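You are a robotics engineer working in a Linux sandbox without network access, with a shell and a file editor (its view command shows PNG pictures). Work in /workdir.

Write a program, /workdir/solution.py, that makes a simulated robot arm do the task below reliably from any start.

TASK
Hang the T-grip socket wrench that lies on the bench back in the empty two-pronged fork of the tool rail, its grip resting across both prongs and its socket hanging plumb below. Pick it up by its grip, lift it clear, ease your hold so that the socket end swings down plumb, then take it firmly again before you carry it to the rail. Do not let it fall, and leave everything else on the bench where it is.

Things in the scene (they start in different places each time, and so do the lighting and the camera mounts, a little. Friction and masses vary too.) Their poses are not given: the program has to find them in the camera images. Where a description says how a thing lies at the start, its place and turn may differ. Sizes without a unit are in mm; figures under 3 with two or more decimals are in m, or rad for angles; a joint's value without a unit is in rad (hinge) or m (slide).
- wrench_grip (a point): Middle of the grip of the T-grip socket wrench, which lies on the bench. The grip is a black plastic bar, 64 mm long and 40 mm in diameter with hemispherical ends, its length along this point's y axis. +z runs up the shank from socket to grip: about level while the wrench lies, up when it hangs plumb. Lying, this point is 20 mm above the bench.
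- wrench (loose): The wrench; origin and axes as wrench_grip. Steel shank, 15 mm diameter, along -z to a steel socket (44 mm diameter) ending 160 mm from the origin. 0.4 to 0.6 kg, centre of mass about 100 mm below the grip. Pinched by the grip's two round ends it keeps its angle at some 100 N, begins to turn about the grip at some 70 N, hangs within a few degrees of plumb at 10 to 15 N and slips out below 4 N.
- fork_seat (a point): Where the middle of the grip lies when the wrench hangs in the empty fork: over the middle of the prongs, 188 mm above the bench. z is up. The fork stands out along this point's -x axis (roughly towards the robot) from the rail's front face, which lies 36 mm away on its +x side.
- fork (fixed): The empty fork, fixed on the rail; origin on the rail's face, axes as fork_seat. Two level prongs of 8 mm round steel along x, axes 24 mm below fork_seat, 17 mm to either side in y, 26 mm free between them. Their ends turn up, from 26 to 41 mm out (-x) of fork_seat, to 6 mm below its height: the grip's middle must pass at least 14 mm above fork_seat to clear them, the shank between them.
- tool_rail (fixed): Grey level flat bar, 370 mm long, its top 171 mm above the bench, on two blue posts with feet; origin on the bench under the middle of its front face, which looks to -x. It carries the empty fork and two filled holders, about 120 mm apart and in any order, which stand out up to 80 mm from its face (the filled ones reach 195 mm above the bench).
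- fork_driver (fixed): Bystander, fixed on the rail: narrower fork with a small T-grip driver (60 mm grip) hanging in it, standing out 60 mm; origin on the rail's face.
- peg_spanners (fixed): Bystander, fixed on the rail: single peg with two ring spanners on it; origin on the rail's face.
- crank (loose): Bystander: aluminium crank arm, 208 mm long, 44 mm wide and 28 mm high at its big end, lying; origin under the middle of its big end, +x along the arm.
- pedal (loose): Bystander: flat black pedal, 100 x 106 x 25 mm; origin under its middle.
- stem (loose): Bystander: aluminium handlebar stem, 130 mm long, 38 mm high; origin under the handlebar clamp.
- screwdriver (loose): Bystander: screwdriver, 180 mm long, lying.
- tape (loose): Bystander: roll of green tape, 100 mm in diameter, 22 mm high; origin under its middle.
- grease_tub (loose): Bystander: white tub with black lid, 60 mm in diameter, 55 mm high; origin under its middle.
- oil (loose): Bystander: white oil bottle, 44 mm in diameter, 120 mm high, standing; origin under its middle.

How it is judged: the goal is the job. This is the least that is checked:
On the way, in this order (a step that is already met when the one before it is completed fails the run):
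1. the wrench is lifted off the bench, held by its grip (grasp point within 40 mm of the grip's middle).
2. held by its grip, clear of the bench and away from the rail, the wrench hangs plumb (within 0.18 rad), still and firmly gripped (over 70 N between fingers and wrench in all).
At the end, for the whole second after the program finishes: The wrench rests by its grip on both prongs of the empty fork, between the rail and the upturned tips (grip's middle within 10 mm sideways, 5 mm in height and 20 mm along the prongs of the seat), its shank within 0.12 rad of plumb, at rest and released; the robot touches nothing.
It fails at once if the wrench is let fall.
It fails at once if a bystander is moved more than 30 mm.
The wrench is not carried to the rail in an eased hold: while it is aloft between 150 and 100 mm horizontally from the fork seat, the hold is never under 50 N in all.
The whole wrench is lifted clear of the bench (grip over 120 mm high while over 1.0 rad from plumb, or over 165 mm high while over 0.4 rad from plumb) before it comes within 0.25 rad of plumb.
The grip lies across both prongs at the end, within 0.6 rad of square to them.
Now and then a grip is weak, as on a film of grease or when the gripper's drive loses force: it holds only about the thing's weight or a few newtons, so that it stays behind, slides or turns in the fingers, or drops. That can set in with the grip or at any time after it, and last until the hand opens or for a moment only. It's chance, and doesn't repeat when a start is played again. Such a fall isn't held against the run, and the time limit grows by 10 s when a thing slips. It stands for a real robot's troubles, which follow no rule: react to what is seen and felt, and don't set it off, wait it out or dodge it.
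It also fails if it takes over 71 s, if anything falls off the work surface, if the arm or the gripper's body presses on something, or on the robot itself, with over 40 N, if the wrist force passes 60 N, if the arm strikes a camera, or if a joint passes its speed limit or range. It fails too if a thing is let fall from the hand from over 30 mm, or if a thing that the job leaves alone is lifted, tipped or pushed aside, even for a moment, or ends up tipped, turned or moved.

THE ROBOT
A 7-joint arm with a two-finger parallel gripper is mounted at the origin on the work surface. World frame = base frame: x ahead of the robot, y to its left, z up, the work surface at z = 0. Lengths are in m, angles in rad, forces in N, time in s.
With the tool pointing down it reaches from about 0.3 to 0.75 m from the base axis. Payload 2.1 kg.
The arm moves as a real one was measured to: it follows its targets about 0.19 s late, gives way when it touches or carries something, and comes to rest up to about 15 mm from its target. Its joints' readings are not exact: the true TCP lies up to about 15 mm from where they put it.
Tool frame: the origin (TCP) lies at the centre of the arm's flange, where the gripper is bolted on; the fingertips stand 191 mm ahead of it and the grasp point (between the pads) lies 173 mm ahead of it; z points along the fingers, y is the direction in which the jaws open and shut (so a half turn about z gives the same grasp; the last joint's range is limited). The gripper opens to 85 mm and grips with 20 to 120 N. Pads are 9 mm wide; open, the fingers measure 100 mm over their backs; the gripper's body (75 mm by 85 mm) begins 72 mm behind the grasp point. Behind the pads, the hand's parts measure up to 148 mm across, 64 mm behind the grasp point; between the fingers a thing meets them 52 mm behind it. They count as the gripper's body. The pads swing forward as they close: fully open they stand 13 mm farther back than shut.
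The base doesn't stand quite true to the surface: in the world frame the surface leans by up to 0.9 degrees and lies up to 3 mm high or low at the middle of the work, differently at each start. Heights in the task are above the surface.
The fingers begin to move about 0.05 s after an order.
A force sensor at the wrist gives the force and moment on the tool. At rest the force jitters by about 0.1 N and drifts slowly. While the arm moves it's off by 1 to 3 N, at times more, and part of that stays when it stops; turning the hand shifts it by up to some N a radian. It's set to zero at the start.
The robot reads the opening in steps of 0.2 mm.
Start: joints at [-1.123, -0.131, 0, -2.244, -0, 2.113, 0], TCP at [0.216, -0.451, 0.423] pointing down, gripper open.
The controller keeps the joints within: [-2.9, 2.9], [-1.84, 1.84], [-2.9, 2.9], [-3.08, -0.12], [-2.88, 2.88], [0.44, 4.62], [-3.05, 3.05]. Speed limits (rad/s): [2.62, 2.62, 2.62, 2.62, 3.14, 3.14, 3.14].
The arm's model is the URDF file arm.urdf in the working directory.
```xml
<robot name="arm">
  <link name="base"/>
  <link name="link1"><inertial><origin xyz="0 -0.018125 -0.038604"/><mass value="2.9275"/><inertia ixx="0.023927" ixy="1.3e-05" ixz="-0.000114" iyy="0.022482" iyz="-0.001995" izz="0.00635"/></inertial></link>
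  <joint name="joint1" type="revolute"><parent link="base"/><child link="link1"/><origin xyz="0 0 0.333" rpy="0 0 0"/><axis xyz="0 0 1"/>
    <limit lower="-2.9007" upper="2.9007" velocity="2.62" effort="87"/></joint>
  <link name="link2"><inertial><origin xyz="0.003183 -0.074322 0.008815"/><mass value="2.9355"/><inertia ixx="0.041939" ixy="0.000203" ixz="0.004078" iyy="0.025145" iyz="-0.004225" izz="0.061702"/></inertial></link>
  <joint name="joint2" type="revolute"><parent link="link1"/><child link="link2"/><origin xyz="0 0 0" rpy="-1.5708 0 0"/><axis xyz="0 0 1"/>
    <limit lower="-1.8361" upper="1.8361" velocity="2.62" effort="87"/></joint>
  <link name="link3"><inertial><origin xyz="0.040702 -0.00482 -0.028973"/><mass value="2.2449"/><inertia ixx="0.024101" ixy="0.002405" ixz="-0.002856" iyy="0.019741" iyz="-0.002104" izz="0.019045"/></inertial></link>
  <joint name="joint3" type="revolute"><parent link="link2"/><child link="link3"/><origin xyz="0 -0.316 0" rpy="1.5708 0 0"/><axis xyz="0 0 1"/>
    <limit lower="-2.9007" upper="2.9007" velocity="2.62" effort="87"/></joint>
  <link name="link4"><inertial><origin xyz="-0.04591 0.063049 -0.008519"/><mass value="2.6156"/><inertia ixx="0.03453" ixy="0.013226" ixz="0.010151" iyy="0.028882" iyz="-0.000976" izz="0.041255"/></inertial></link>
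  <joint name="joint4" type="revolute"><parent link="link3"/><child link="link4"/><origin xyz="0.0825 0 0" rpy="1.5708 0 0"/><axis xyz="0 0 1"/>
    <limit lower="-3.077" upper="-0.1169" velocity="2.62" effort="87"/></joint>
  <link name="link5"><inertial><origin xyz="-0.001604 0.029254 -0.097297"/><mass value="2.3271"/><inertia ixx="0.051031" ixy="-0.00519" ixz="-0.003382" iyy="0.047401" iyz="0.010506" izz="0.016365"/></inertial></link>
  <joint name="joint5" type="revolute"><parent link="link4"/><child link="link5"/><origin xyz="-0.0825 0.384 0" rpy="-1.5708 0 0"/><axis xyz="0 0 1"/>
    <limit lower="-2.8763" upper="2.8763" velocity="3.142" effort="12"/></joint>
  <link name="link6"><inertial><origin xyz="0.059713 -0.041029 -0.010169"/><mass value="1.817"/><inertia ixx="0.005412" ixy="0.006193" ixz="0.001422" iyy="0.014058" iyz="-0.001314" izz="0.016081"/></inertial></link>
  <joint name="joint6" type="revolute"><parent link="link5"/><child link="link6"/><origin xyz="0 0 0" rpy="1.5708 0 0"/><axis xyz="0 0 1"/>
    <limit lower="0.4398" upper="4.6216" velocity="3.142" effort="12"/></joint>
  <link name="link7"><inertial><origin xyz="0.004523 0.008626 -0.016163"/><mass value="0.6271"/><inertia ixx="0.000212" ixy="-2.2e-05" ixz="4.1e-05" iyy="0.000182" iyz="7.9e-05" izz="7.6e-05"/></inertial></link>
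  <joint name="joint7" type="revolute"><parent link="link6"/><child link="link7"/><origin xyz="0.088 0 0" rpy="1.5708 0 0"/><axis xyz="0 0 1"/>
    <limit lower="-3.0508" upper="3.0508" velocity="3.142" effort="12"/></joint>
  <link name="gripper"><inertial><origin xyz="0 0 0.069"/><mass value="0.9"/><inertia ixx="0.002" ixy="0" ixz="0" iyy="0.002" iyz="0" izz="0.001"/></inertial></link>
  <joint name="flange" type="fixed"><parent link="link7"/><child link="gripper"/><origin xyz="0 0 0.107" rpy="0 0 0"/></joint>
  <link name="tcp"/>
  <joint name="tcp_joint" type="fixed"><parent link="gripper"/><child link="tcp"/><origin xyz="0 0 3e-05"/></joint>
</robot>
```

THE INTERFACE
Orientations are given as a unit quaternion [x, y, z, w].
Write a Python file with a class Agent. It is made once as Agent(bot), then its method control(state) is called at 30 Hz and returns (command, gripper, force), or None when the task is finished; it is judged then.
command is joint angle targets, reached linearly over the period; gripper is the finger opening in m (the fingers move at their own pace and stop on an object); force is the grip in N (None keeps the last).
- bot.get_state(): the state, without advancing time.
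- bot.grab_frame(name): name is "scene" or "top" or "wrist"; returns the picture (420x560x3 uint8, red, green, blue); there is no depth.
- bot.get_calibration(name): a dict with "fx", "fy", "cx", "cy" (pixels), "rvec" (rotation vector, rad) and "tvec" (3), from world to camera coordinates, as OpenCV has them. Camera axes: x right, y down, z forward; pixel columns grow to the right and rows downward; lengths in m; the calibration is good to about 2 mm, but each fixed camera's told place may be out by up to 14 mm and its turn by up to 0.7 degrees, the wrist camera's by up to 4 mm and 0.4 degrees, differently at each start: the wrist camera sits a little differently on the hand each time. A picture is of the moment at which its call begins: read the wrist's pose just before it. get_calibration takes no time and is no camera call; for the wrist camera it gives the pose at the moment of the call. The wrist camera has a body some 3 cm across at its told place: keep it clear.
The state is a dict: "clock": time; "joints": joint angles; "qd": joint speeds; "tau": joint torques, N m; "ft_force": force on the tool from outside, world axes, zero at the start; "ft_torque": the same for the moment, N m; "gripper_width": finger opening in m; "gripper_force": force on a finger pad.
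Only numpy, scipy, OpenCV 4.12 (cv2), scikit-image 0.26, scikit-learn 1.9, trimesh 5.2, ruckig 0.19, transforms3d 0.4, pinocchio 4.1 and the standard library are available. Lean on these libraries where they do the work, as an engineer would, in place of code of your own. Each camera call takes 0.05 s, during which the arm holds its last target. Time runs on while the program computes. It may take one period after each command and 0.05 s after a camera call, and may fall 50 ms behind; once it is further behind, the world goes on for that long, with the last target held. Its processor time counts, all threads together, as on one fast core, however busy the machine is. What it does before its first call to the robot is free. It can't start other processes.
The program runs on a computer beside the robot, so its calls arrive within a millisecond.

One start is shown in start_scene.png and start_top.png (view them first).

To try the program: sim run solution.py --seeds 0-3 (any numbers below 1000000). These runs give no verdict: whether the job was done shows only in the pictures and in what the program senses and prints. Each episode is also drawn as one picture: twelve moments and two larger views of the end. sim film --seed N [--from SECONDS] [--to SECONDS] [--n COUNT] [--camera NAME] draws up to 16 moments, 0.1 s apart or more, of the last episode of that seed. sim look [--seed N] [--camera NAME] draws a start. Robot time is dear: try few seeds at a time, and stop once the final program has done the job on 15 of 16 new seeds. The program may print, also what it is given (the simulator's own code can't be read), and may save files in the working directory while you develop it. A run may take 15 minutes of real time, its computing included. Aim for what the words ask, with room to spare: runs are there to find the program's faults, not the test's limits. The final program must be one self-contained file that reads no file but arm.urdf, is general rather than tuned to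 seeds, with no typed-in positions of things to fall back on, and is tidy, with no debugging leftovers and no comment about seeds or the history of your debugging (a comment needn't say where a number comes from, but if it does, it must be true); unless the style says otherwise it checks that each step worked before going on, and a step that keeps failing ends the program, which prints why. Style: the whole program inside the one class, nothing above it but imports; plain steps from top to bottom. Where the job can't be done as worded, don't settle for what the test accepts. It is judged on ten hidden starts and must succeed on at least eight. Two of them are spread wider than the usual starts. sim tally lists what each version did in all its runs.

View /workdir/start_scene.png

View /workdir/start_top.png

```bash
cd /workdir; ls -la; sim --help; sim run --help; sim look --help; sim film --help; nproc; python -V
```

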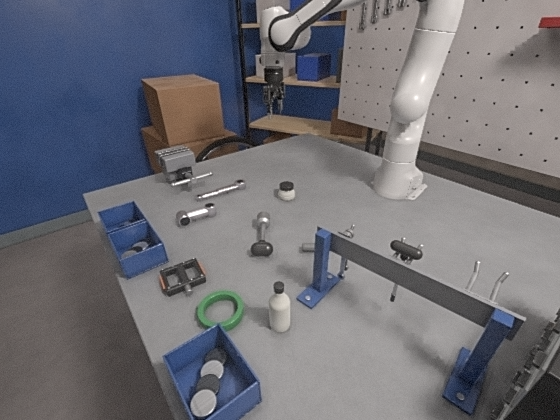

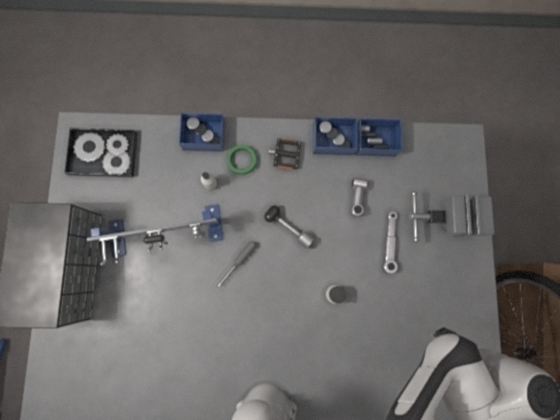

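```text
total 648
drwxr-xr-x  3 agent agent   4096 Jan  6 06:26 .
drwxr-xr-x 23 root  root    4096 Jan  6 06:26 ..
-rw-r--r--  1 agent agent   3547 Jan  1  1970 arm.urdf
drwxr-xr-x  2 agent agent   4096 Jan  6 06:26 pics
-rw-r--r--  1 agent agent 361980 Jan  1  1970 start_scene.png
-rw-r--r--  1 agent agent 279608 Jan  1  1970 start_top.png
usage: sim [-h] {run,look,film,tally} ...

positional arguments:
  {run,look,film,tally}

options:
  -h, --help            show this help message and exit
usage: sim run [-h] [--seeds SEEDS] [--film] program

positional arguments:
  program

options:
  -h, --help     show this help message and exit
  --seeds SEEDS
  --film
usage: sim look [-h] [--seed SEED] [--camera CAMERA]

options:
  -h, --help       show this help message and exit
  --seed SEED
  --camera CAMERA
usage: sim film [-h] [--seed SEED] [--from START] [--to STOP] [--n N]
                [--camera CAMERA]

options:
  -h, --help       show this help message and exit
  --seed SEED
  --from START
  --to STOP
  --n N
  --camera CAMERA
4
Python 3.13.15
```

```bash
cd /workdir; time sim look --seed 1 --camera top; sim look --seed 1 --camera wrist; sim look --seed 2; ls pics; sim tally
```

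```text
picture: /workdir/pics/look_1.png
picture: /workdir/pics/look_2.png
picture: /workdir/pics/look_3.png
look_1.png
look_2.png
look_3.png
no runs yet

real	0m4.117s
user	0m0.029s
sys	0m0.008s
```

View /workdir/pics/look_1.png

View /workdir/pics/look_2.png

View /workdir/pics/look_3.png

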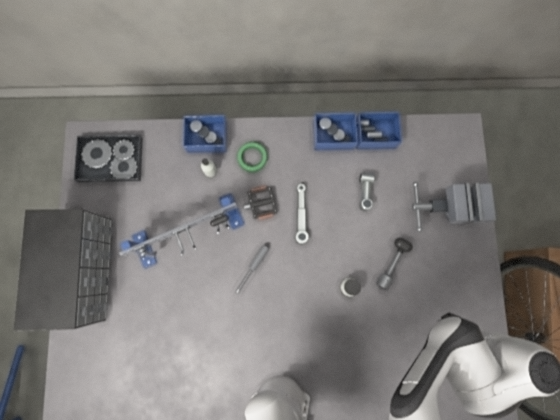

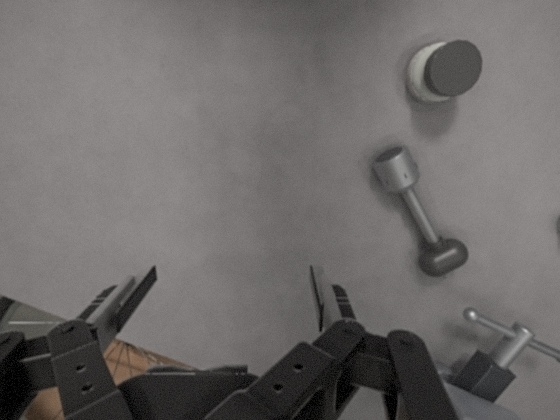

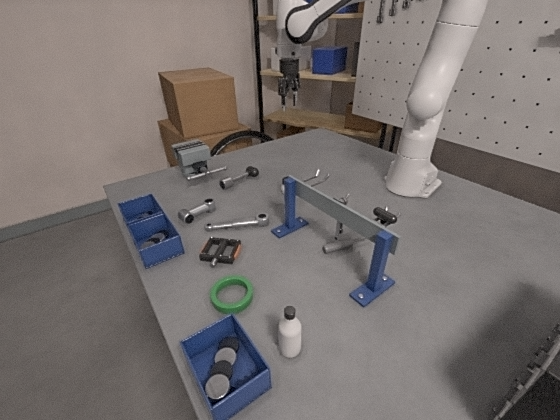

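```bash
cd /workdir; mkdir -p dev data; cat > dev/probe0.py <<'E'
import numpy as np, cv2, pickle, time
class Agent:
    def __init__(s, bot):
        s.bot=bot
    def control(s, st):
        d={'st':st}
        for n in ['top','scene','wrist']:
            d[n]=(s.bot.get_calibration(n), s.bot.grab_frame(n))
            print(n,d[n][0])
        print(st)
        pickle.dump(d,open('data/p0_%d.pkl'%int(time.time()*1000),'wb'))
        return None
E
time sim run dev/probe0.py --seeds 0-1; ls data pics
for s in $(seq 2 17); do sim look --seed $s --camera top; done
```

```text
seed 0: ran (1.45 s)
  peaks (forces smoothed over 0.04 s; joint_speed as a share of its limit): {'wrist_N': 0.06, 'joint_speed': 0.0}
  printed:
    top {'fx': 376.5749439748524, 'fy': 376.5749439748524, 'cx': 272.443533598989, 'cy': 208.89180942374296, 'rvec': array([ 2.12069851, -2.14967612,  0.16475796]), 'tvec': array([0.01292812, 0.60514702, 1.18081048])}
    scene {'fx': 291.7435240998822, 'fy': 291.7435240998822, 'cx': 277.67839008598526, 'cy': 213.37735008013487, 'rvec': array([ 0.75005661,  2.4613568 , -1.23993424]), 'tvec': array([ 0.45756511, -0.08986814,  1.11825843])}
    wrist {'fx': 314.14892610250246, 'fy': 314.14892610250246, 'cx': 277.47898914269143, 'cy': 207.74347999878063, 'rvec': array([-2.77407224, -0.63111195, -0.09505015]), 'tvec': array([-0.0212962 , -0.51724313,  0.26240374])}
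    {'clock': 0.0, 'joints': array([-1.12300185e+00, -1.31025705e-01,  5.33982903e-05, -2.24313653e+00,
           -1.40327303e-07,  2.11267919e+00,  3.52891104e-06]), 'qd': array([-2.81404422e-03, -1.07985673e-03, -2.29126486e-03,  3.08538230e-04,
            1.22996974e-03,  3.88984402e-03, -1.54191059e-05]), 'tau': array([ -0.11846746, -26.207296  ,  -0.23331956,  23.07653313,
             0.67840139,   2.37129587,   0.04048032]), 'ft_force': array([0., 0., 0.]), 'ft_torque': array([-0.00246701, -0.00159576, -0.00371078]), 'gripper_force': 0.0, 'gripper_width': 0.08541}
seed 1: ran (1.45 s)
  peaks (forces smoothed over 0.04 s; joint_speed as a share of its limit): {'wrist_N': 0.04, 'joint_speed': 0.0}
  printed:
    top {'fx': 376.5749439748524, 'fy': 376.5749439748524, 'cx': 272.443533598989, 'cy': 208.89180942374296, 'rvec': array([ 2.1145482 , -2.15812654,  0.16110238]), 'tvec': array([0.04224256, 0.59172568, 1.19838814])}
    scene {'fx': 291.7435240998822, 'fy': 291.7435240998822, 'cx': 277.67839008598526, 'cy': 213.37735008013487, 'rvec': array([ 0.77687454,  2.41709284, -1.26555589]), 'tvec': array([ 0.44967882, -0.10935765,  1.09517382])}
    wrist {'fx': 314.14892610250246, 'fy': 314.14892610250246, 'cx': 277.47898914269143, 'cy': 207.74347999878063, 'rvec': array([-2.77408827, -0.63104176, -0.0950486 ]), 'tvec': array([-0.02130481, -0.51724397,  0.26240897])}
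    {'clock': 0.0, 'joints': array([-1.12299957e+00, -1.31027286e-01,  4.96890071e-07, -2.24314120e+00,
            3.13705067e-07,  2.11268359e+00, -9.57079111e-07]), 'qd': array([-0.00218783, -0.00042792,  0.0025876 ,  0.00194904,  0.00151161,
            0.00211936,  0.00095061]), 'tau': array([  0.28855874, -26.26057658,   0.23180704,  23.08308955,
             0.70802851,   2.37480984,   0.03905961]), 'ft_force': array([0., 0., 0.]), 'ft_torque': array([ 0.00366183, -0.00837811,  0.00247875]), 'gripper_force': 0.0, 'gripper_width': 0.08541}
2 run
data:
p0_1799216856145.pkl
p0_1799216857119.pkl

pics:
look_1.png
look_2.png
look_3.png
picture: /workdir/pics/look_4.png
picture: /workdir/pics/look_5.png
picture: /workdir/pics/look_6.png
picture: /workdir/pics/look_7.png
picture: /workdir/pics/look_8.png
picture: /workdir/pics/look_9.png
picture: /workdir/pics/look_10.png
picture: /workdir/pics/look_11.png
picture: /workdir/pics/look_12.png
picture: /workdir/pics/look_13.png
picture: /workdir/pics/look_14.png
picture: /workdir/pics/look_15.png
picture: /workdir/pics/look_16.png
picture: /workdir/pics/look_17.png
picture: /workdir/pics/look_18.png
picture: /workdir/pics/look_19.png

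real	0m4.950s
user	0m0.020s
sys	0m0.008s
```

```bash
cd /workdir; python -c "
import cv2,numpy as np
ims=[cv2.imread(f'pics/look_{i}.png')[90:400,20:520] for i in range(4,20)]
cv2.imwrite('data/sheet.png',np.vstack([np.hstack(ims[i:i+4]) for i in range(0,16,4)]))
"
python - <<'E'
import pickle,glob,cv2,numpy as np
for f in sorted(glob.glob('/workdir/data/p0*')):
    d=pickle.load(open(f,'rb'))
    for n in ['top','scene','wrist']:
        c=d[n][0];R=cv2.Rodrigues(c['rvec'])[0];print(n,-R.T@c['tvec']);print(R.T.round(3))
E
```

View /workdir/data/sheet.png

```text
top [0.3973975  0.02378861 1.27654502]
[[-0.02  -0.987  0.157]
 [-1.     0.021  0.005]
 [-0.008 -0.157 -0.988]]
scene [0.93973011 0.50898413 0.52097821]
[[-0.807  0.322 -0.494]
 [ 0.59   0.465 -0.661]
 [ 0.017 -0.825 -0.565]]
wrist [ 0.19922864 -0.36537601  0.40455161]
[[ 0.902  0.413  0.128]
 [ 0.432 -0.861 -0.269]
 [-0.001  0.298 -0.955]]
top [ 0.40927871 -0.00139079  1.26220935]
[[-0.013 -0.987  0.159]
 [-1.     0.014  0.005]
 [-0.007 -0.159 -0.987]]
scene [0.92713944 0.52281771 0.57880751]
[[-0.824  0.321 -0.466]
 [ 0.566  0.496 -0.659]
 [ 0.019 -0.807 -0.59 ]]
wrist [ 0.19924166 -0.36536932  0.40454633]
[[ 0.902  0.413  0.128]
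 [ 0.433 -0.861 -0.269]
 [-0.001  0.298 -0.955]]
```

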